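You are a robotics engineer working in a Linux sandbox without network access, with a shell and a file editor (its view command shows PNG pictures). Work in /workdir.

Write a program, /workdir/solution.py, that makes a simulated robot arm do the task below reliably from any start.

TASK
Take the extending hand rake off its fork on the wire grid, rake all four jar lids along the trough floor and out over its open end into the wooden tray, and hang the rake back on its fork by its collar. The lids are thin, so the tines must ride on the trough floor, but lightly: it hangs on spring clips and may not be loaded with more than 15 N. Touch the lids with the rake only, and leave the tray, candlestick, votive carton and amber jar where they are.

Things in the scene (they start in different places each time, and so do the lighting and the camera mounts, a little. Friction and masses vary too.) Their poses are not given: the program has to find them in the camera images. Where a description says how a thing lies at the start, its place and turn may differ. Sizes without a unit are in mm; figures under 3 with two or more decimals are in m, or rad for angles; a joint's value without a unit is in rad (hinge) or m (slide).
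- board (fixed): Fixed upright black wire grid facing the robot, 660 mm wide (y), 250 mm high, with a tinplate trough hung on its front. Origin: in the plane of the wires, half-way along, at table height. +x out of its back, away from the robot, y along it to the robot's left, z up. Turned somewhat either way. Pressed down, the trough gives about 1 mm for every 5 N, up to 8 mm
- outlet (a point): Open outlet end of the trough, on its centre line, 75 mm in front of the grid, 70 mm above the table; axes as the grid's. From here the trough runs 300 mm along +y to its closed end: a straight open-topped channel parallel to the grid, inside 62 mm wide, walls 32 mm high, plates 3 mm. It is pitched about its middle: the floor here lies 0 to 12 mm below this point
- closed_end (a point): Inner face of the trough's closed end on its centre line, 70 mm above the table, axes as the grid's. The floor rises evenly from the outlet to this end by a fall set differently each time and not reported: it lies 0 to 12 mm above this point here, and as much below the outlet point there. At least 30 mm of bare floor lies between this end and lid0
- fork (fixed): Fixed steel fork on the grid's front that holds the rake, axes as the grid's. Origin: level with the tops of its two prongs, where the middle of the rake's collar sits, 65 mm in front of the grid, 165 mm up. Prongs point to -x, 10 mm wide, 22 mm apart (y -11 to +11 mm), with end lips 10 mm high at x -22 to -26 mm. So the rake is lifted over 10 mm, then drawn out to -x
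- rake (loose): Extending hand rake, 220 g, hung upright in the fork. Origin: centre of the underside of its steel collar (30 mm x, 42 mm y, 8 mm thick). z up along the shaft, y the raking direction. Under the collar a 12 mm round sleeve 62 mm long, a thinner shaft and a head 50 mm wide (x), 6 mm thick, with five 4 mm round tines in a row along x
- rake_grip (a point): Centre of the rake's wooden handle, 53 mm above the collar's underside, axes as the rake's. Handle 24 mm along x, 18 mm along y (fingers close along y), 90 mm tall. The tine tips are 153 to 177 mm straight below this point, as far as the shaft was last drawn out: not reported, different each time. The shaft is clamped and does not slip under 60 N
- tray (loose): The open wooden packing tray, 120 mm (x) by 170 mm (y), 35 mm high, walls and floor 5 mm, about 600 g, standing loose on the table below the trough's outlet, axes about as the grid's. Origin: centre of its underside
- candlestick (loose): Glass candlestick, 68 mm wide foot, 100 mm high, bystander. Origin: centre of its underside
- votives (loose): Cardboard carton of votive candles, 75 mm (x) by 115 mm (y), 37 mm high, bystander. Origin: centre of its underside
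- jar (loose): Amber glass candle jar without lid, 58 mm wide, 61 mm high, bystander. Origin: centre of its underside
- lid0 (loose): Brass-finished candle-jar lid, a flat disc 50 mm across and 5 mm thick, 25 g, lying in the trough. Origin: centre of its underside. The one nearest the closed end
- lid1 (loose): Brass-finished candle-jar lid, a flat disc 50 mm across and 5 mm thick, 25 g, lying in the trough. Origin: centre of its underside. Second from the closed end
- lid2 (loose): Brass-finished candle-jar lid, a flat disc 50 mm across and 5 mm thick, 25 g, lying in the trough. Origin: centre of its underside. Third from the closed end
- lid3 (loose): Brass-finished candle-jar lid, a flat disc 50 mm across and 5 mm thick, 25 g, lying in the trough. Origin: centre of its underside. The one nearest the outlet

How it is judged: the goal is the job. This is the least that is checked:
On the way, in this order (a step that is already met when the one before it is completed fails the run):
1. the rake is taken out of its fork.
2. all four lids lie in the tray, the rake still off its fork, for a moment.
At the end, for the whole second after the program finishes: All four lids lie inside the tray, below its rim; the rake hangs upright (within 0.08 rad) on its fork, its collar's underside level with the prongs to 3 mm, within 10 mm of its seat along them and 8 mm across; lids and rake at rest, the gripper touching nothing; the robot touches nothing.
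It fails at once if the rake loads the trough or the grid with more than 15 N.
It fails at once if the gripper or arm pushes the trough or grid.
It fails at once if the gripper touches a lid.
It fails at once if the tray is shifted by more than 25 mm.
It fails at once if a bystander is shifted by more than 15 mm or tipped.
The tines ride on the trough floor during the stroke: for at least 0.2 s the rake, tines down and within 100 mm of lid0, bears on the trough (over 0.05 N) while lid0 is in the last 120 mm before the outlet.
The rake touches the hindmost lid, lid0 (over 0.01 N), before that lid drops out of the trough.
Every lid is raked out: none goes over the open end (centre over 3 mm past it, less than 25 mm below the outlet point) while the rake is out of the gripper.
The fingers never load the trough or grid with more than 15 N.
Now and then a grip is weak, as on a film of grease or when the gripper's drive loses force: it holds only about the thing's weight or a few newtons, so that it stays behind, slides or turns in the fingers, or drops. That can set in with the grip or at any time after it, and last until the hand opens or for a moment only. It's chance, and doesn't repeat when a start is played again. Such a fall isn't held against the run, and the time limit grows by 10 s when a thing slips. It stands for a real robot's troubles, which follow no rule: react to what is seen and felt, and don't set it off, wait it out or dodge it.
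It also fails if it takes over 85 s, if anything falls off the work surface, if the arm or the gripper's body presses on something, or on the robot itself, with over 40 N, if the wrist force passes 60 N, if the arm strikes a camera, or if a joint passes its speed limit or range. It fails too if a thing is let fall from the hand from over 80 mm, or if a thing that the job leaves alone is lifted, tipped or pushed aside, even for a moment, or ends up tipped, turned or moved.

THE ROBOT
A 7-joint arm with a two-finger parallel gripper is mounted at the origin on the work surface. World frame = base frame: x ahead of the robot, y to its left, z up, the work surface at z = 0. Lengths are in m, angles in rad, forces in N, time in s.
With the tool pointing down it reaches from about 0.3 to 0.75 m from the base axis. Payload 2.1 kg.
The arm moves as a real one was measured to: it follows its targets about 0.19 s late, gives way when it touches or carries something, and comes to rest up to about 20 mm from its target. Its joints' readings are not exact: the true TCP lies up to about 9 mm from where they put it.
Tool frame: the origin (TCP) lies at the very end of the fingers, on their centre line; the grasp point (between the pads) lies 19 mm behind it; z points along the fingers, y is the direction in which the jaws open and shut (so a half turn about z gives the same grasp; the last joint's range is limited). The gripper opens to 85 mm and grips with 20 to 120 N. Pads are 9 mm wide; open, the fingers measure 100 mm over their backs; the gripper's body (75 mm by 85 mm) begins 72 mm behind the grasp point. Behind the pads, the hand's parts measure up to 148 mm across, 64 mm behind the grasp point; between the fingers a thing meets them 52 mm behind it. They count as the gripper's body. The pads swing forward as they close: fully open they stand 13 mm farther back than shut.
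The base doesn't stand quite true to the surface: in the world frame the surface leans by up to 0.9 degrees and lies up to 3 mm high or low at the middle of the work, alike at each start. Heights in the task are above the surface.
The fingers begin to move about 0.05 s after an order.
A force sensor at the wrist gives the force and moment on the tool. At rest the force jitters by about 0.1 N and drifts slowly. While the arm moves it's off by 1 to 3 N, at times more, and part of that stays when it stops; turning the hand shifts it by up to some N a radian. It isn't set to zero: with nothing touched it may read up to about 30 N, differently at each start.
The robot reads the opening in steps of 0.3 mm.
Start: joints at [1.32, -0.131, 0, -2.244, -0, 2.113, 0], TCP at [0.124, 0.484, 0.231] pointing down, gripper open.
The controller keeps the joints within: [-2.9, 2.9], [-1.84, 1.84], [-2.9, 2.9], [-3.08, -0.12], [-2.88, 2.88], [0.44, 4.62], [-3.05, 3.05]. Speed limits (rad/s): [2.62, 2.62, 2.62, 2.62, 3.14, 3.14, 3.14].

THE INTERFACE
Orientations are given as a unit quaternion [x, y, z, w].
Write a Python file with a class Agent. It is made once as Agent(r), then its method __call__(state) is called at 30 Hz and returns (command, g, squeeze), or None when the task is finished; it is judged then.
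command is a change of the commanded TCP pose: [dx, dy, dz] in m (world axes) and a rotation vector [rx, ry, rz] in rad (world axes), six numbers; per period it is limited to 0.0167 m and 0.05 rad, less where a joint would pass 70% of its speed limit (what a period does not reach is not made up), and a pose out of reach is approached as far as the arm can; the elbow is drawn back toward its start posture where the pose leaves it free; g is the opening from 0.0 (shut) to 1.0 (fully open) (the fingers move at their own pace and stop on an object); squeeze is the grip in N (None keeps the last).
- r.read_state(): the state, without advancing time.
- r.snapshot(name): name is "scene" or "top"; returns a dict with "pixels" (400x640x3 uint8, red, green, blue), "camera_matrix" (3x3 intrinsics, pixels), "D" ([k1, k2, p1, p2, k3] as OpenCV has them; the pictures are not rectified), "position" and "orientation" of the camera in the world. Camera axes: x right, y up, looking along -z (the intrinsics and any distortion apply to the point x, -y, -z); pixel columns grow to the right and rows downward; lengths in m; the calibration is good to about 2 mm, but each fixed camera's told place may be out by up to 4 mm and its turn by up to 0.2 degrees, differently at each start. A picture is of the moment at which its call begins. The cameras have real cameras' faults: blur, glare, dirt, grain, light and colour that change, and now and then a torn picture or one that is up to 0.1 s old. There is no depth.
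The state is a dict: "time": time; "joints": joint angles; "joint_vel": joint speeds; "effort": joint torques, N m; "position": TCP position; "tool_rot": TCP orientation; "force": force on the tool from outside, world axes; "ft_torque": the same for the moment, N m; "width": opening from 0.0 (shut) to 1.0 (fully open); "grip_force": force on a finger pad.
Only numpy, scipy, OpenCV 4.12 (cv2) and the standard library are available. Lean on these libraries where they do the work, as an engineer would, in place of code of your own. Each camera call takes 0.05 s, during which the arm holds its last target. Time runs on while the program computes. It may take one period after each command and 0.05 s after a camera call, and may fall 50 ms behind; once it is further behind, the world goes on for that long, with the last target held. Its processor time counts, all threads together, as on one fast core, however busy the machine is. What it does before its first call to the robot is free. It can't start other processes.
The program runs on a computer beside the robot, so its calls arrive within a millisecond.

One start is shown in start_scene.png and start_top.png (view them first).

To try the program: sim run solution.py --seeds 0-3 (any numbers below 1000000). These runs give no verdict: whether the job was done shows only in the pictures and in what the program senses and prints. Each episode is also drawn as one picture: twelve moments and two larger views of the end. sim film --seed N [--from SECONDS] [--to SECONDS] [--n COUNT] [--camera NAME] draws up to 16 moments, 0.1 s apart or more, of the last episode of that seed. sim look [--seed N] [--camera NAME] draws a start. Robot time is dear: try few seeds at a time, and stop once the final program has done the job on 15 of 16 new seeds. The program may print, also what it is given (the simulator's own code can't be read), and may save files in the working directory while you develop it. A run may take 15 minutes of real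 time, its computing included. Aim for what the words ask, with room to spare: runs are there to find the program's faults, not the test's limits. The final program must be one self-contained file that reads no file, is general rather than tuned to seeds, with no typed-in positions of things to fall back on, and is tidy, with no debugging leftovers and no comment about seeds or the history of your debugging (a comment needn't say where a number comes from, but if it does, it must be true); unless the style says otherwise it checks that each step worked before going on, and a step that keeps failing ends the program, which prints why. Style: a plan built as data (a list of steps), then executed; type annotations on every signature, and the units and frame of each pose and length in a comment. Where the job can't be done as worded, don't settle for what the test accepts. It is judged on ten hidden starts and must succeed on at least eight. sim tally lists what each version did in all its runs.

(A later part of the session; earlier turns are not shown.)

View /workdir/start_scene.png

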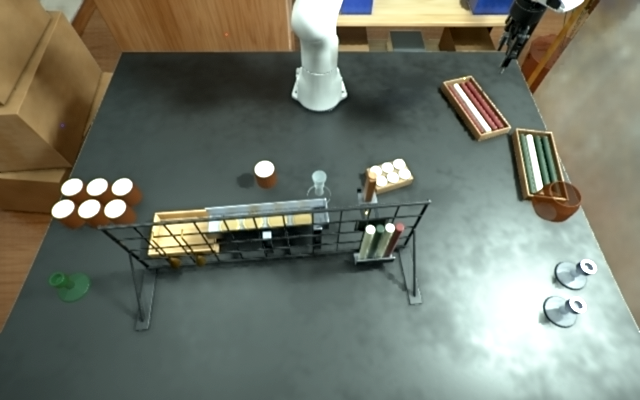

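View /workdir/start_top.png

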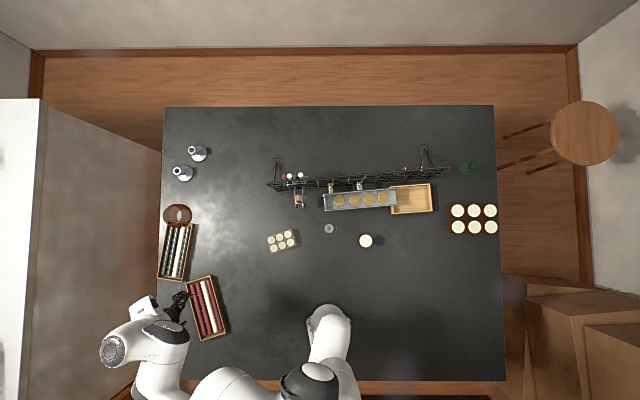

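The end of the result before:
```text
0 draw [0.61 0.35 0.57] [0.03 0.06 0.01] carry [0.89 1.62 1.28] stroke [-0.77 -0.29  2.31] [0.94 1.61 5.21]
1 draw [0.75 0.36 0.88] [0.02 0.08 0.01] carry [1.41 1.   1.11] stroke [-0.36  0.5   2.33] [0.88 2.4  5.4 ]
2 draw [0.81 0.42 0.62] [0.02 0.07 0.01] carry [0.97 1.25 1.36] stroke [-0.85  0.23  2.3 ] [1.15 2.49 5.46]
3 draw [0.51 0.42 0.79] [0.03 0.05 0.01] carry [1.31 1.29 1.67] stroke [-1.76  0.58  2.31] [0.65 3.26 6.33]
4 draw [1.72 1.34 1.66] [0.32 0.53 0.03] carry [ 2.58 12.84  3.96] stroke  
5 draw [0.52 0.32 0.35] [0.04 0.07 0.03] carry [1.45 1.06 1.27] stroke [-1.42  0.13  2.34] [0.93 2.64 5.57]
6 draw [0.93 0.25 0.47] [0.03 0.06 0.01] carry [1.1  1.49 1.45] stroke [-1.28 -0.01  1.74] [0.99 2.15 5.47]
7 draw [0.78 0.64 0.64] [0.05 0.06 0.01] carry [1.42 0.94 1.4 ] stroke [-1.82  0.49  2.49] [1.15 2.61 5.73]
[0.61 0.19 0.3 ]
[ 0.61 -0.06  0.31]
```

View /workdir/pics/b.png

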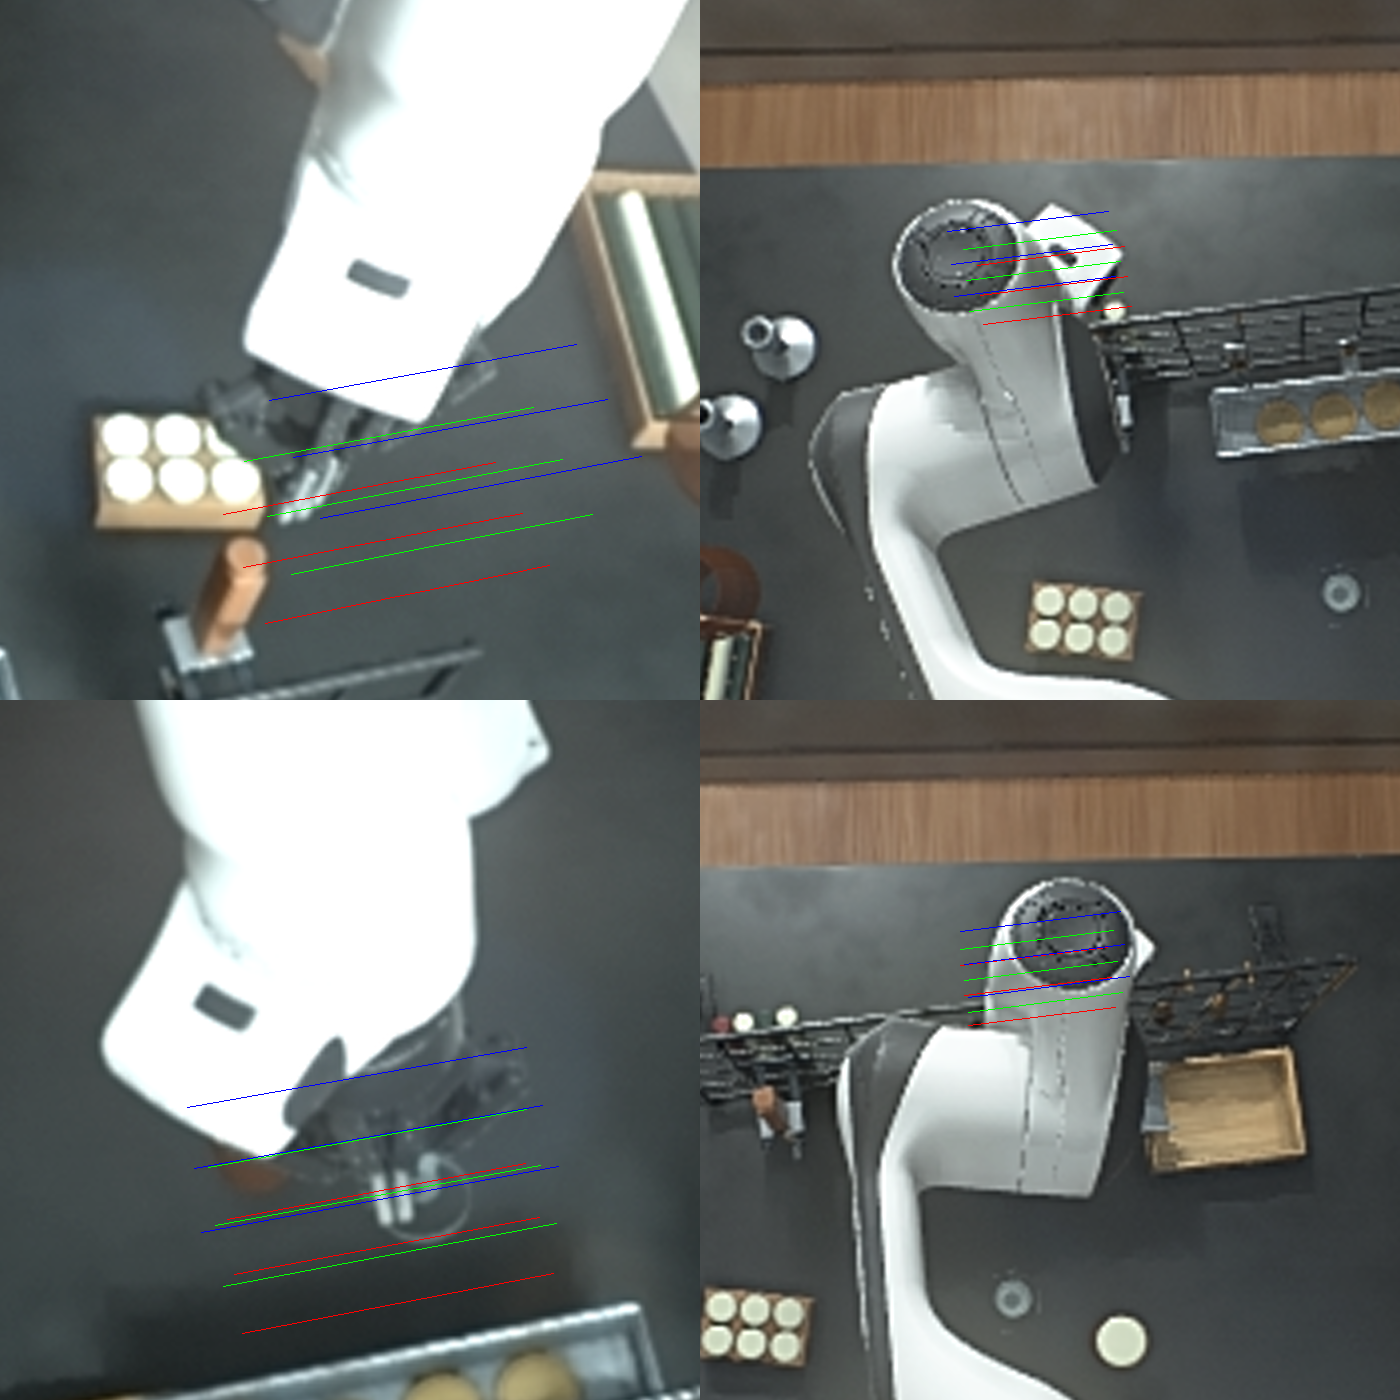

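```bash
cd /workdir; python3 - <<'E'
s=open('solution.py').read()
vision=s[s.index('# ---------------------------------------------------------------- vision'):s.index('# ---------------------------------------------------------------- arm')]
head='''"""Take the rake off its fork, rake four lids out of the trough, hang the rake back.

Units are m, rad, N and s throughout. Frames:
  world   the robot's base frame.
  trough  origin on the table under the middle of the trough, axes as the grid's:
          x toward the grid, y toward the closed end, z up.
Vision places the trough and the rake to some millimetres. The arm's own readings are no
better, so once the rake is held, its seat on the fork and the trough's floor are found by touch.
The steps, and what to do when one fails, are listed in PLAN.
"""
from __future__ import annotations

import itertools
from collections import Counter, deque
from dataclasses import dataclass
from typing import Any, Callable, Generator, Sequence

import cv2
import numpy as np
from scipy import ndimage, optimize
from scipy.spatial.transform import Rotation

Array = np.ndarray
Command = tuple[Array, float, float]
Motion = Generator[Command, None, Any]  # yields one command per control period

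DT = 1 / 30  # s, control period
X, Y, Z = 0, 1, 2

# Trough and lids: m, trough frame.
TROUGH_END = 0.150  # y of the closed end; the outlet is at minus this
FLOOR_Z = 0.070  # floor height at the middle
MEAN_SLOPE = 0.04  # rise of the floor per length along y, middle of its range
RIM_X, RIM_Z = 0.0325, 0.102  # centre line of a side wall's top edge, at the middle
LID_RADIUS = 0.025
STROKE_END = -0.140  # y at which the tines stop: lids gone, tines still on the floor

# Fork and rake: m, trough frame.
FORK_X, FORK_Z = 0.010, 0.165
GRASP_Z = FORK_Z + 0.058 - 0.019  # TCP height that puts the pads just above the handle's middle
SLEEVE_PLAY = 0.005  # between the sleeve and each prong
LIP_PLAY = 0.007  # between the seated collar and the lips
HEAD_PLAY = 0.006  # between the rake's head and each wall
SLEEVE_DEPTH, COLLAR_DEPTH, HEAD_DEPTH = 0.060, 0.035, 0.140  # of these parts below the TCP

# Mean errors of the arm's readings, measured by touch: m, trough axes.
READ_ERROR_Y = -0.008  # the TCP as read, less the place seen by the camera
TINE_ERROR_X = -0.0015  # the trough's middle as felt, less that reckoned from the seat

# Offsets of the TCP from where it holds the seated rake: m, trough axes.
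LIFT_BELOW_LIPS = 0.0045
LIFT_OVER_LIPS = 0.019
LIFT_TO_ENTER = 0.042  # clears the lips even if the rake has slid down in the fingers
LIFT_TO_CARRY = 0.100  # the longest rake clears the highest rim
LIFT_SURELY_FLOOR = 0.032  # a touch below this cannot be the top of a wall
LIFT_HIGHEST_FLOOR = 0.044  # a touch on the floor above this means that the rake has slid
DRAW_CLEAR_SLEEVE = 0.043
DRAW_CLEAR_HEAD = 0.060

# Gripper: m between the pads.
GAP_FULL = 0.085
GAP_AROUND_HANDLE = 0.060
GAP_STEADYING = 0.036  # open, but near enough to keep a standing rake upright
GAP_HOLDING = (0.012, 0.021)

# Forces: N.
SQUEEZE = 100.0
RAKE_WEIGHT = 2.2
TOUCH_FORCE = 1.8  # taken as contact
RIDE_FORCE = 4.5  # tines on the floor
BUMP_FORCE = 5.0  # a free motion is given up
JAM_FORCE = 10.5  # the stroke is given up
DRAG_MOMENT = 0.22  # N m at the wrist: the collar drags on the fork

STROKE_SPEED = 0.12  # m/s; brisk, so that the lids land clear of the tray's near wall
MAX_TRIES = 4  # of any one step


class StepFailed(Exception):
    """A step did not do what it should; the message says why."""


class GripWeak(StepFailed):
    """The rake is between the fingers, but they do not hold it firmly."""


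class RakeLost(StepFailed):
    """The rake has left the fingers."""


'''
rest='''# ---------------------------------------------------------------- arm

class Arm:
    """Servoes the TCP in the trough frame, fingers down, and feels through the wrist sensor.

    A pose is six numbers in the trough frame: the TCP (m) and the rotation vector (rad) from
    pointing down. The arm lags and its joints stick, so a slow PI loop works on the difference
    between the measured pose and the reference as a lagging arm would follow it.
    """

    KP, KI = 0.5, 3.5  # 1, 1/s
    DELAY, LAG = 3, 0.13  # periods, s
    ADMITTANCE = 0.005  # m/s per N
    MAX_STRIDE = 0.016  # m per period

    def __init__(self, state: dict, trough: Array) -> None:
        self.turn = Rotation.from_euler("z", trough[2])  # trough axes to world axes
        self.origin = np.array([trough[0], trough[1], 0.0])  # m, world
        self.wrenches: deque[Array] = deque(maxlen=8)  # N and N m, trough axes, not tared
        self.zero = np.zeros(6)  # N and N m, trough axes
        self.wanted_gap = GAP_FULL  # m
        self.holding = False
        self.sense(state)
        self.ref = self.pose.copy()
        self.expected = self.pose.copy()
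        self.history = deque([self.pose.copy() for _ in range(self.DELAY)], maxlen=self.DELAY)
        self.error = np.zeros(6)  # expected less measured pose
        self.owed = np.zeros(6)  # change of the commanded pose that is still to be sent

    def sense(self, state: dict) -> None:
        """Take in the robot's state."""
        back = self.turn.inv()
        tilt = back * Rotation.from_quat(state["tool_rot"]) * Rotation.from_euler("x", np.pi)
        self.pose = np.r_[back.apply(state["position"] - self.origin), tilt.as_rotvec()]
        self.wrenches.append(back.apply([state["force"], state["ft_torque"]]).ravel())
        self.gap = state["width"] * GAP_FULL  # m
        self.pad_force = state["grip_force"]  # N

    def point(self, depth: float) -> Array:
        """The point (m, trough frame) that lies depth (m) beyond the TCP along the fingers."""
        return self.pose[:3] + Rotation.from_rotvec(self.pose[3:]).apply([0, 0, -depth])

    def wrench(self, periods: int) -> Array:
        """Tared force (N) and moment (N m) on the tool, trough axes, over the last periods."""
        return np.mean(list(self.wrenches)[-periods:], axis=0) - self.zero

    def force(self, periods: int = 2) -> Array:
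        """Tared force (N, trough axes) on the tool over the last periods."""
        return self.wrench(periods)[:3]

    def tare(self) -> None:
        """Take the present force and moment as zero."""
        self.zero = np.mean(self.wrenches, axis=0)

    def check_squeeze(self) -> None:
        """Raise if the fingers have lost their force."""
        if self.pad_force < SQUEEZE / 2:
            raise GripWeak(f"the fingers press with only {self.pad_force:.0f} N")

    def tick(self, ref: Array, press: dict[int, float] | None = None) -> Command:
        """One period toward the pose ref. The axes in press hold a force (N) instead."""
        if self.holding and self.gap < GAP_HOLDING[0] / 2:
            self.holding = False
            raise RakeLost("the rake has slipped out of the fingers")
        move = ref - self.ref
        self.expected += (self.history[0] - self.expected) * DT / self.LAG
        self.ref = ref.copy()
        self.history.append(ref.copy())
        error = self.expected - self.pose
        correction = self.KP * (error - self.error) + self.KI * DT * error
        self.error = error
        for axis, wanted in (press or {}).items():
            correction[axis] = self.ADMITTANCE * DT * (self.force()[axis] - wanted)
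            self.stay(axis)
        self.owed += move + correction
        stride = self.owed / max(1.0, np.linalg.norm(self.owed[:3]) / self.MAX_STRIDE)
        self.owed -= stride
        return self.turn.apply(stride.reshape(2, 3)).ravel(), self.wanted_gap / GAP_FULL, SQUEEZE

    def stay(self, axis: int) -> None:
        """Make the present position the reference along one axis."""
        for pose in (self.ref, self.expected, *self.history):
            pose[axis] = self.pose[axis]
        self.error[axis] = 0.0

    def brake(self, *axes: int) -> None:
        """Take back the lead that the command has on the arm along some axes."""
        for axis in axes:
            self.owed[axis] -= self.ref[axis] - self.pose[axis]
            self.stay(axis)

    def hold(self, seconds: float, press: dict[int, float] | None = None) -> Motion:
        """Keep the reference for some time; the axes in press hold a force (N) instead."""
        for _ in range(round(seconds / DT)):
            yield self.tick(self.ref, press)

    def move(self, *waypoints: Sequence[float], speed: float, limit: float = BUMP_FORCE,
             watch: Callable[[], None] | None = None) -> Motion:
        """Run through TCP waypoints (m, trough frame) at speed (m/s).

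        Raises if the force passes limit (N). watch is called every period and may raise too.
        """
        knots = np.array([self.ref] + [np.r_[p, 0, 0, 0] for p in waypoints])
        lengths = np.linalg.norm(np.diff(knots, axis=0) * [1, 1, 1, 0.25, 0.25, 0.25], axis=1)
        times = np.r_[0, np.cumsum(lengths / speed + 1e-6)]
        ramp = 3 + round(speed * 20)  # periods, half the time taken to reach speed
        ticks = np.arange(-ramp, times[-1] / DT + ramp + 1) * DT
        path = np.column_stack([np.interp(ticks, times, column) for column in knots.T])
        for ref in ndimage.uniform_filter1d(path, 2 * ramp + 1, axis=0, mode="nearest"):
            yield self.tick(ref)
            if watch:
                watch()
            if np.linalg.norm(self.force(3)) > limit:
                raise StepFailed(f"something is in the way (force {self.force(3).round(1)} N)")

    def shift(self, axis: int, distance: float, speed: float, limit: float = BUMP_FORCE) -> Motion:
        """Move the TCP by distance (m) along one trough axis at speed (m/s)."""
        yield from self.move(self.ref[:3] + np.eye(3)[axis] * distance, speed=speed, limit=limit)

    def settle(self, tolerance: float) -> Motion:
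        """Wait, for a second and a half at most, until the TCP stays within tolerance (m)."""
        calm = 0
        for _ in range(round(1.5 / DT)):
            yield self.tick(self.ref)
            off = np.abs(self.ref - self.pose) * [1, 1, 1, 0.2, 0.2, 0.1]
            calm = calm + 1 if off.max() < tolerance else 0
            if calm >= 4:
                return

    def probe(self, axis: int, reach: float, speed: float, depth: float = 0.0,
              watch: Callable[[], None] | None = None) -> Motion:
        """Feel along a trough axis for up to reach (m, signed) at speed (m/s).

        Returns the coordinate (m, trough frame) at contact of the point depth (m) beyond the
        TCP, or None if nothing is touched. watch is called every period and may raise.
        """
        sign, start = np.sign(reach), self.pose[axis]
        while (self.pose[axis] - start) * sign < abs(reach) and abs(self.error[axis]) < 0.015:
            yield self.tick(self.ref + np.eye(6)[axis] * sign * speed * DT)
            if watch:
                watch()
            if -sign * self.force()[axis] > TOUCH_FORCE:
                self.brake(axis)
                return self.point(depth)[axis]
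        self.brake(axis)
        return None

    def open(self, gap: float) -> Motion:
        """Open the fingers to gap (m) and tare the empty hand."""
        self.holding, self.wanted_gap = False, gap
        yield from self.hold(0.6)
        self.tare()

    def close(self) -> Motion:
        """Close on the handle, giving way sideways. From now on a rake that hangs free reads 0 N."""
        self.tare()
        self.wanted_gap = 0.0
        yield from self.hold(0.8, {Y: 0.0})
        if not GAP_HOLDING[0] < self.gap < GAP_HOLDING[1]:
            raise RakeLost(f"the fingers closed to {self.gap * 1000:.0f} mm, not on the handle")
        self.holding = True
        self.zero[Z] -= RAKE_WEIGHT


# ---------------------------------------------------------------- job

class Job:
    """What is known of the scene, and the actions of which the plan is made."""

    def __init__(self, robot: Any) -> None:
        self.robot = robot
        self.arm: Arm | None = None
        # As seen by the camera.
        self.trough = np.zeros(3)  # x m, y m, yaw rad; world
        self.handle = np.zeros(2)  # m, trough frame: the hanging rake
        self.seen_seat = np.zeros(2)  # m, trough frame: the rake if it hung on its seat
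        self.entry_y = 0.0  # m, trough frame: bare floor behind the hindmost lid
        self.lid_contrast = 0.0  # yellowness of a lid over that of the floor
        # As read by the arm.
        self.seat = np.zeros(3)  # m, trough frame: the TCP holding the seated rake
        self.floor_lift = 0.0  # m: the TCP above seat when the tines last touched down
        self.entry_shifts = itertools.cycle((HEAD_PLAY, -HEAD_PLAY, 0.0))  # m along x, to try
        self.entry_shift = 0.0  # m along x
        self.in_channel = False
        self.trough_empty = False

    def look(self, frames: int) -> View:
        """A picture from above."""
        return View([self.robot.snapshot("top") for _ in range(frames)])

    def over_trough(self, seen_y: float) -> Array:
        """TCP (m, trough frame) that carries the rake over the centre line at seen_y (m)."""
        return self.seat + [TINE_ERROR_X + self.entry_shift - FORK_X, seen_y - self.handle[Y], LIFT_TO_CARRY]

    # Finding things.

    def survey(self) -> Motion:
        """Find the lids and the trough."""
        view = self.look(7)
        lids = find_lids(view)
        self.trough = find_trough(view, lids)
        hindmost = (lids[0] - self.trough[:2]) @ [-np.sin(self.trough[2]), np.cos(self.trough[2])]
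        self.entry_y = (hindmost + LID_RADIUS + TROUGH_END) / 2
        self.lid_contrast = floor_contrast(view, self.trough)
        self.arm = Arm(self.robot.read_state(), self.trough)
        yield from self.arm.hold(DT)

    def find_rake(self) -> Motion:
        """Find the rake on its fork."""
        self.handle = find_handle(self.look(7), self.trough)
        self.seat = np.r_[self.handle + [0, READ_ERROR_Y], GRASP_Z]
        yield from self.arm.hold(DT)

    # Taking the rake.

    def reach(self) -> Motion:
        """Bring the open hand over the handle."""
        arm = self.arm
        arm.wanted_gap = GAP_AROUND_HANDLE
        above = self.seat + [0, 0, 0.10]
        risen = np.r_[0.8 * arm.ref[:2] + 0.2 * above[:2], above[Z]]
        yield from arm.move(risen, above, speed=0.30, limit=np.inf)  # turning upsets the sensor
        yield from arm.settle(0.004)
        if np.linalg.norm(arm.pose[:3] - above) > 0.012:
            raise StepFailed("the arm does not get over the rake")
        arm.tare()

    def grasp(self) -> Motion:
        """Put the fingers around the handle and close them."""
        arm = self.arm
        yield from arm.move(self.seat + [0, 0, 0.015], speed=0.09)
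        yield from arm.move(self.seat, speed=0.04)
        yield from arm.settle(0.0012)
        self.seat = arm.pose[:3].copy()
        yield from arm.close()

    def heft(self, height: float) -> Motion:
        """Lift the rake until the TCP is at height (m, trough frame) and check that it came along.

        The hand comes to that height from above, so that sliding friction cannot pass for weight.
        """
        arm = self.arm
        for z in (height + 0.007, height):
            yield from arm.move((*arm.ref[:2], z), speed=0.04, limit=JAM_FORCE, watch=arm.check_squeeze)
        yield from arm.hold(0.45)
        if arm.force(6)[Z] > 0.6 * RAKE_WEIGHT:
            raise GripWeak("the rake's weight is not felt")

    def unseat(self) -> Motion:
        """Lift the collar off the prongs."""
        yield from self.heft(self.seat[Z] + LIFT_OVER_LIPS)

    def feel_fork(self) -> Motion:
        """Find the seat: across from both prongs, along from the lips."""
        arm = self.arm
        sides = []
        for reach in (0.016, -0.020):
            sides.append((yield from arm.probe(Y, reach, 0.014, SLEEVE_DEPTH, arm.check_squeeze)))
        if None in sides or abs(sides[0] - sides[1] - 2 * SLEEVE_PLAY) > 0.004:
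            raise StepFailed("the sleeve does not feel both prongs")
        self.seat[Y] = np.mean(sides)
        yield from arm.move(self.seat + [0.002, 0, LIFT_BELOW_LIPS], speed=0.03)
        lips = yield from arm.probe(X, -0.020, 0.012, COLLAR_DEPTH, arm.check_squeeze)
        if lips is None:
            raise StepFailed("the collar does not feel the lips")
        print('DBG slot', np.round([self.seat[Y] - self.handle[Y], sides[0] - sides[1], lips + LIP_PLAY - self.seat[X]], 4))
        self.seen_seat = self.handle + [lips + LIP_PLAY - self.seat[X], 0]
        self.seat[X] = lips + LIP_PLAY
        yield from arm.move(self.seat + [-0.002, 0, 0.008], self.seat + [-0.002, 0, LIFT_OVER_LIPS],
                            speed=0.04, watch=arm.check_squeeze)
        yield from arm.hold(0.4)

    def draw_out(self) -> Motion:
        """Draw the rake out over the lips."""
        arm = self.arm
        free = arm.wrench(4)[3 + Y]

        def watch() -> None:
            arm.check_squeeze()
            if abs(arm.wrench(4)[3 + Y] - free) > DRAG_MOMENT:
                raise GripWeak("the rake drags on the fork")

        yield from arm.move(self.seat + [-DRAW_CLEAR_SLEEVE, 0, LIFT_OVER_LIPS], speed=0.05, watch=watch)

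    # Raking.

    def carry_to_trough(self) -> Motion:
        """Carry the rake over the bare floor behind the lids."""
        entry = self.over_trough(self.entry_y)
        self.in_channel = False
        yield from self.arm.move(self.seat + [-DRAW_CLEAR_HEAD, 0, 0.05],
                                 self.seat + [-DRAW_CLEAR_HEAD - 0.005, 0, LIFT_TO_CARRY],
                                 entry + [-0.045, 0.03, 0], entry, speed=0.12)
        yield from self.arm.settle(0.002)
        self.arm.tare()

    def touch_down(self) -> Motion:
        """Lower the rake until the tines touch."""
        touch = yield from self.arm.probe(Z, self.seat[Z] - 0.020 - self.arm.pose[Z], 0.03)
        if touch is None:
            raise StepFailed("the tines do not meet the floor")
        self.floor_lift = touch - self.seat[Z]
        self.in_channel |= self.floor_lift < LIFT_SURELY_FLOOR
        print('DBG floor', round(self.floor_lift, 4))
        yield from self.arm.hold(0.2, {Z: RAKE_WEIGHT})
        self.arm.check_squeeze()

    def feel_wall(self) -> Motion:
        """Tell a high floor from the top of a wall, by feeling for a wall beside the head."""
        arm = self.arm
        yield from self.heft(self.seat[Z] + self.floor_lift + 0.008)
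        wall = yield from arm.probe(X, -2 * HEAD_PLAY - 0.004, 0.014, HEAD_DEPTH, arm.check_squeeze)
        if wall is None:
            raise StepFailed("the tines came down on a wall")
        self.in_channel = True
        yield from arm.move((wall + HEAD_PLAY, *arm.ref[1:3]), speed=0.03)
        yield from self.touch_down()
        if self.floor_lift > LIFT_HIGHEST_FLOOR:
            raise GripWeak("the rake has slid down in the fingers")

    def stroke(self) -> Motion:
        """Rake to the outlet, the tines pressed lightly on the floor and yielding to the walls."""
        arm = self.arm
        yield from arm.hold(0.4, {Z: RIDE_FORCE})
        end = self.over_trough(STROKE_END)[Y]
        speed = 0.0  # m/s
        while arm.pose[Y] > end + 0.003:
            left = max(arm.ref[Y] - end, 0.0)
            speed = min(speed + 0.15 * DT, STROKE_SPEED, np.sqrt(1.2 * left), left / DT)
            sideways = arm.force(3)[X] - np.clip(arm.force(3)[X], -1.5, 1.5)
            velocity = np.array([arm.ADMITTANCE * sideways, -speed, -MEAN_SLOPE * speed, 0, 0, 0])
            yield arm.tick(arm.ref + velocity * DT, {Z: RIDE_FORCE})
            arm.check_squeeze()
            if np.linalg.norm(arm.force()) > JAM_FORCE or abs(arm.error[Y]) > 0.025:
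                raise StepFailed(f"the rake jams (force {arm.force().round(1)} N)")
            if arm.pose[Z] < self.seat[Z] - 0.030:
                raise StepFailed("the tines have left the floor")
        yield from arm.hold(0.15, {Z: RIDE_FORCE})

    def lift_out(self) -> Motion:
        """Lift the rake out of the trough, a little back from the outlet."""
        arm = self.arm
        yield from arm.move(arm.ref[:3] + [0, 0.006, 0.004], speed=0.04, limit=JAM_FORCE)
        yield from self.heft(arm.ref[Z] + 0.006)
        yield from arm.move((*arm.ref[:2], self.seat[Z] + LIFT_TO_CARRY), speed=0.09, watch=arm.check_squeeze)

    def carry_to_fork(self) -> Motion:
        """Carry the rake to the front of the fork."""
        arm = self.arm
        front = self.seat + [-DRAW_CLEAR_HEAD - 0.005, 0, LIFT_TO_CARRY]
        yield from arm.move(self.over_trough(self.entry_y - 0.03) + [-0.04, 0, 0], front, speed=0.2)
        yield from arm.move(self.seat + [-DRAW_CLEAR_HEAD, 0, LIFT_TO_ENTER], speed=0.10)
        yield from arm.settle(0.003)

    def check_trough(self) -> Motion:
        """Look whether a lid is left in the trough."""
        print('DBG left', floor_contrast(self.look(4), self.trough) / self.lid_contrast)
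        if floor_contrast(self.look(4), self.trough) > 0.4 * self.lid_contrast:
            raise StepFailed("a lid is still in the trough")
        self.trough_empty = True
        yield from self.arm.hold(DT)

    # Hanging the rake.

    def enter_fork(self) -> Motion:
        """Bring the sleeve between the prongs."""
        arm = self.arm
        arm.tare()
        yield from arm.move((self.seat[X] + 0.002, self.seat[Y], arm.ref[Z]), speed=0.05)

    def set_down(self) -> Motion:
        """Lower the collar onto the prongs, so that they bear the rake's weight."""
        arm = self.arm
        yield from arm.move((self.seat[X] + 0.002, self.seat[Y], arm.ref[Z]), speed=0.04, limit=JAM_FORCE)
        touch = yield from arm.probe(Z, self.seat[Z] - 0.022 - arm.pose[Z], 0.02)
        if touch is None:
            raise StepFailed("the collar does not meet the prongs")
        print('DBG seat', (arm.pose[:3] - self.seat).round(4))
        arm.ref[X] = self.seat[X]
        arm.owed[X] -= 0.002
        yield from arm.hold(0.5, {Z: RAKE_WEIGHT})

    def let_go(self) -> Motion:
        """Open the hand."""
        yield from self.arm.open(GAP_AROUND_HANDLE)
        if self.arm.gap < GAP_STEADYING:
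            raise StepFailed("the fingers do not open")

    def withdraw(self) -> Motion:
        """Raise the open hand, and take it out of the camera's way."""
        arm = self.arm
        clear = self.seat[Z] + 0.11
        yield from arm.move((*arm.ref[:2], max(clear, arm.ref[Z])), speed=0.10)
        yield from arm.move((self.seat[X] - 0.08, self.seat[Y] + 0.13, clear), speed=0.2, limit=JAM_FORCE)
        yield from arm.hold(0.3)

    def check_rake(self) -> Motion:
        """Look whether the rake hangs on its seat."""
        off = find_handle(self.look(7), self.trough) - self.seen_seat
        print('DBG off', off.round(4))
        if np.abs(off).max() > 0.008:
            raise StepFailed(f"the rake hangs {(off * 1000).round()} mm from its seat")
        yield from self.arm.hold(DT)

    # Recoveries.

    def stop(self) -> Motion:
        """Stop the arm, and give way if it presses on something."""
        if self.arm is not None:
            self.arm.brake(X, Y, Z)
            pressing = np.abs(self.arm.force(3)) > 0.6 * BUMP_FORCE
            yield from self.arm.hold(0.4, {axis: 0.0 for axis in np.flatnonzero(pressing)})

    def regrip_standing(self) -> Motion:
        """Stand the rake on its tines, and take a fresh grip at the usual place on the handle."""
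        arm = self.arm
        if (yield from arm.probe(Z, self.seat[Z] - 0.030 - arm.pose[Z], 0.03)) is None:
            raise StepFailed("there is no floor to stand the rake on")
        yield from arm.hold(0.4, {Z: RAKE_WEIGHT})
        yield from arm.open(GAP_STEADYING)
        z0 = arm.pose[Z]
        if (yield from arm.probe(Z, -0.065, 0.025)) is None:
            raise StepFailed("the palm does not meet the top of the handle")
        print('DBG palm', arm.pose[Z] - z0)
        yield from arm.shift(Z, 0.010, speed=0.04, limit=JAM_FORCE)
        yield from arm.settle(0.002)
        yield from arm.close()

    def try_beside(self) -> Motion:
        """Lift the rake, and hold it over the trough a little to one side of the last try."""
        self.entry_shift = next(self.entry_shifts)
        entry = self.over_trough(self.entry_y)
        entry[Z] = self.arm.ref[Z] + 0.012
        yield from self.arm.move((*self.arm.ref[:2], entry[Z]), entry, speed=0.04)
        yield from self.arm.settle(0.002)

    def back_off_higher(self) -> Motion:
        """Return to the front of the fork, higher than before."""
        arm = self.arm
        front = self.seat[:2] - [DRAW_CLEAR_HEAD, 0]
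        yield from arm.move((*front, arm.ref[Z]), (*front, arm.ref[Z] + 0.015), speed=0.06, limit=JAM_FORCE)
        yield from arm.settle(0.002)


# ---------------------------------------------------------------- plan

Action = Callable[[Job], Motion]


@dataclass(frozen=True)
class Recovery:
    """Actions to take after a failure, and the step to go on with (None: the one that failed)."""

    actions: tuple[Action, ...] = ()
    resume: Action | None = None


@dataclass(frozen=True)
class Step:
    """An action, when it is needed, and what to do if it fails (if_weak: through a weak grip)."""

    action: Action
    if_failed: Recovery = Recovery()
    if_weak: Recovery | None = None
    needed: Callable[[Job], bool] = lambda job: True

    def recovery(self, failure: StepFailed) -> Recovery:
        """The recovery that suits a failure."""
        if isinstance(failure, RakeLost):
            return START_OVER
        return self.if_weak if self.if_weak and isinstance(failure, GripWeak) else self.if_failed


def lids_remain(job: Job) -> bool:
    """Whether there is still raking to do."""
    return not job.trough_empty


def channel_in_doubt(job: Job) -> bool:
    """Whether the tines may have come down on a wall."""
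    return lids_remain(job) and not job.in_channel


START_OVER = Recovery((Job.let_go, Job.withdraw), Job.find_rake)
REGRIP_ON_FORK = Recovery((Job.set_down, Job.let_go), Job.grasp)
REGRIP_ON_FLOOR = Recovery((Job.regrip_standing,))
REGRIP_AND_TOUCH = Recovery((Job.regrip_standing,), Job.touch_down)
ENTER_BESIDE = Recovery((Job.try_beside,), Job.touch_down)

PLAN: list[Step] = [
    Step(Job.survey),
    Step(Job.find_rake),
    Step(Job.reach),
    Step(Job.grasp, START_OVER),
    Step(Job.unseat, REGRIP_ON_FORK),
    Step(Job.feel_fork, REGRIP_ON_FORK),
    Step(Job.draw_out, REGRIP_ON_FORK, needed=lids_remain),
    Step(Job.carry_to_trough, needed=lids_remain),
    Step(Job.touch_down, ENTER_BESIDE, REGRIP_ON_FLOOR, needed=lids_remain),
    Step(Job.feel_wall, ENTER_BESIDE, REGRIP_AND_TOUCH, needed=channel_in_doubt),
    Step(Job.stroke, Recovery(resume=Job.lift_out), REGRIP_ON_FLOOR, needed=lids_remain),
    Step(Job.lift_out, if_weak=REGRIP_ON_FLOOR, needed=lids_remain),
    Step(Job.carry_to_fork, needed=lids_remain),
    Step(Job.check_trough, Recovery(resume=Job.carry_to_trough), needed=lids_remain),
    Step(Job.enter_fork, Recovery((Job.back_off_higher,))),
    Step(Job.set_down),
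    Step(Job.let_go),
    Step(Job.withdraw),
    Step(Job.check_rake, Recovery(resume=Job.find_rake)),
]


class Agent:
    """Executes PLAN, one command per call."""

    def __init__(self, r: Any) -> None:
        self.job = Job(r)
        self.step = PLAN[0]
        self.commands = self.execute()

    def execute(self) -> Motion:
        """Run the steps in order, recovering from failures until one step keeps failing."""
        actions = [step.action for step in PLAN]
        failures: Counter[str] = Counter()
        index = 0
        while index < len(PLAN):
            self.step = PLAN[index]
            name = self.step.action.__name__
            try:
                if self.step.needed(self.job):
                    yield from self.step.action(self.job)
                index += 1
            except StepFailed as failure:
                failures[name] += 1
                print(f"{name} failed: {failure}")
                if failures[name] >= MAX_TRIES:
                    yield from self.job.stop()
                    print(f"Giving up: {name} failed {MAX_TRIES} times.")
                    return
                recovery = self.step.recovery(failure)
                try:
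                    recovery = yield from self.recover(recovery)
                except StepFailed as second:
                    print(f"Giving up: no recovery after {name}, as {second}.")
                    return
                index = actions.index(recovery.resume or self.step.action)
        print("Done: the trough is empty and the rake hangs on its fork.")

    def recover(self, recovery: Recovery) -> Motion:
        """Carry out a recovery, or START_OVER if the rake is lost in it; return the one used."""
        try:
            for action in (Job.stop, *recovery.actions):
                yield from action(self.job)
        except RakeLost as failure:
            print(f"recovery failed: {failure}")
            return (yield from self.recover(START_OVER))
        return recovery

    def __call__(self, state: dict) -> Command | None:
        if self.job.arm is not None:
            self.job.arm.sense(state)
        return next(self.commands, None)
'''
i=vision.index('def floor_yellowness')
vision=vision[:i]+'''def floor_contrast(view: View, trough: Array) -> float:
    """Range of yellowness along the trough's floor: small unless a lid lies on it."""
    along = np.arange(-TROUGH_END + 0.016, TROUGH_END - 0.012, 0.002)
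    points = stack(np.linspace(-0.010, 0.010, 6)[:, None], along, FLOOR_Z + MEAN_SLOPE * along)
    profile = view.sample(view.yellowness(), to_world(trough, points)).mean(axis=0)
    return np.ptp(ndimage.uniform_filter1d(profile, 7))


'''
open('solution.py','w').write(head+vision+rest)
E
sed -i "s/name=getattr(s.step,'name',s.step)/name=s.step.action.__name__/; s/raw=a.forces\[-1\]/raw=a.wrenches[-1]/; s/traceback.print_exc(); //" mkdev.sh
bash run.sh 0-3; python3 pl.py 3;  python3 ends.py 0 1 2 3
```

View /workdir/pics/a.png

View /workdir/pics/e.png

```text
seed 0: ran (48.97 s, 0.08 s of it while the program computed)
   {'wrist_N': 4.47, 'joint_speed': 0.32}
    DBG slot [-0.0079  0.0108 -0.0016]
    DBG floor 0.0348
    DBG floor 0.0349
    DBG left 0.013370084
    DBG seat [0.0018 0.0001 0.0007]
    DBG off [0.0017 0.0019]
    Done: the trough is empty and the rake hangs on its fork.
    steps survey@0.0 find_rake@0.5 reach@0.8 grasp@5.0 unseat@8.8 feel_fork@10.8 draw_out@16.2 carry_to_trough@17.4 touch_down@21.4 feel_wall@23.9 stroke@27.7 lift_out@31.1 carry_to_fork@34.4 check_trough@38.3 enter_fork@38.7 set_down@40.3 let_go@43.4 withdraw@44.0 check_rake@47.0
seed 1: ran (44.43 s, 0.18 s of it while the program computed)
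   {'wrist_N': 6.03, 'joint_speed': 0.29}
    DBG slot [-0.0148  0.0107 -0.0007]
    DBG floor 0.0184
    DBG left 0.030824266
    DBG seat [0.0023 0.0003 0.0011]
    DBG off [0.0013 0.0005]
    Done: the trough is empty and the rake hangs on its fork.
    steps survey@0.0 find_rake@0.5 reach@0.9 grasp@5.2 unseat@9.1 feel_fork@11.1 draw_out@15.8 carry_to_trough@16.9 touch_down@20.2 stroke@23.3 lift_out@26.6 carry_to_fork@30.0 check_trough@33.7 enter_fork@34.1 set_down@35.7 let_go@38.8 withdraw@39.4 check_rake@42.5
seed 2: ran (44.55 s)
   {'wrist_N': 5.09, 'joint_speed': 0.3}
    DBG slot [-0.0075  0.0107  0.0002]
    DBG floor 0.0282
    DBG left 0.05479055
    DBG seat [0.0021 0.0002 0.0008]
    DBG off [0.0008 0.0028]
    Done: the trough is empty and the rake hangs on its fork.
    steps survey@0.0 find_rake@0.4 reach@0.8 grasp@5.2 unseat@9.2 feel_fork@11.1 draw_out@16.4 carry_to_trough@17.5 touch_down@20.7 stroke@23.5 lift_out@26.8 carry_to_fork@30.1 check_trough@33.8 enter_fork@34.3 set_down@35.8 let_go@38.9 withdraw@39.5 check_rake@42.6
seed 3: ran (44.21 s, 0.06 s of it while the program computed)
   {'wrist_N': 8.36, 'joint_speed': 0.31}
    DBG slot [-0.0062  0.0108  0.0008]
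    DBG floor 0.0154
    DBG left 0.034375098
    DBG seat [ 0.0022 -0.0004  0.0003]
    DBG off [ 0.0011 -0.    ]
    Done: the trough is empty and the rake hangs on its fork.
    steps survey@0.0 find_rake@0.4 reach@0.8 grasp@4.0 unseat@8.0 feel_fork@9.9 draw_out@15.3 carry_to_trough@16.4 touch_down@19.9 stroke@23.1 lift_out@26.4 carry_to_fork@29.8 check_trough@33.5 enter_fork@33.9 set_down@35.5 let_go@38.6 withdraw@39.2 check_rake@42.2
seed 0 drawn, picture: /workdir/pics/film_33_0.png
seed 1 drawn, picture: /workdir/pics/film_33_1.png
seed 2 drawn, picture: /workdir/pics/film_33_2.png
seed 3 drawn, picture: /workdir/pics/film_33_3.png
4 run
```

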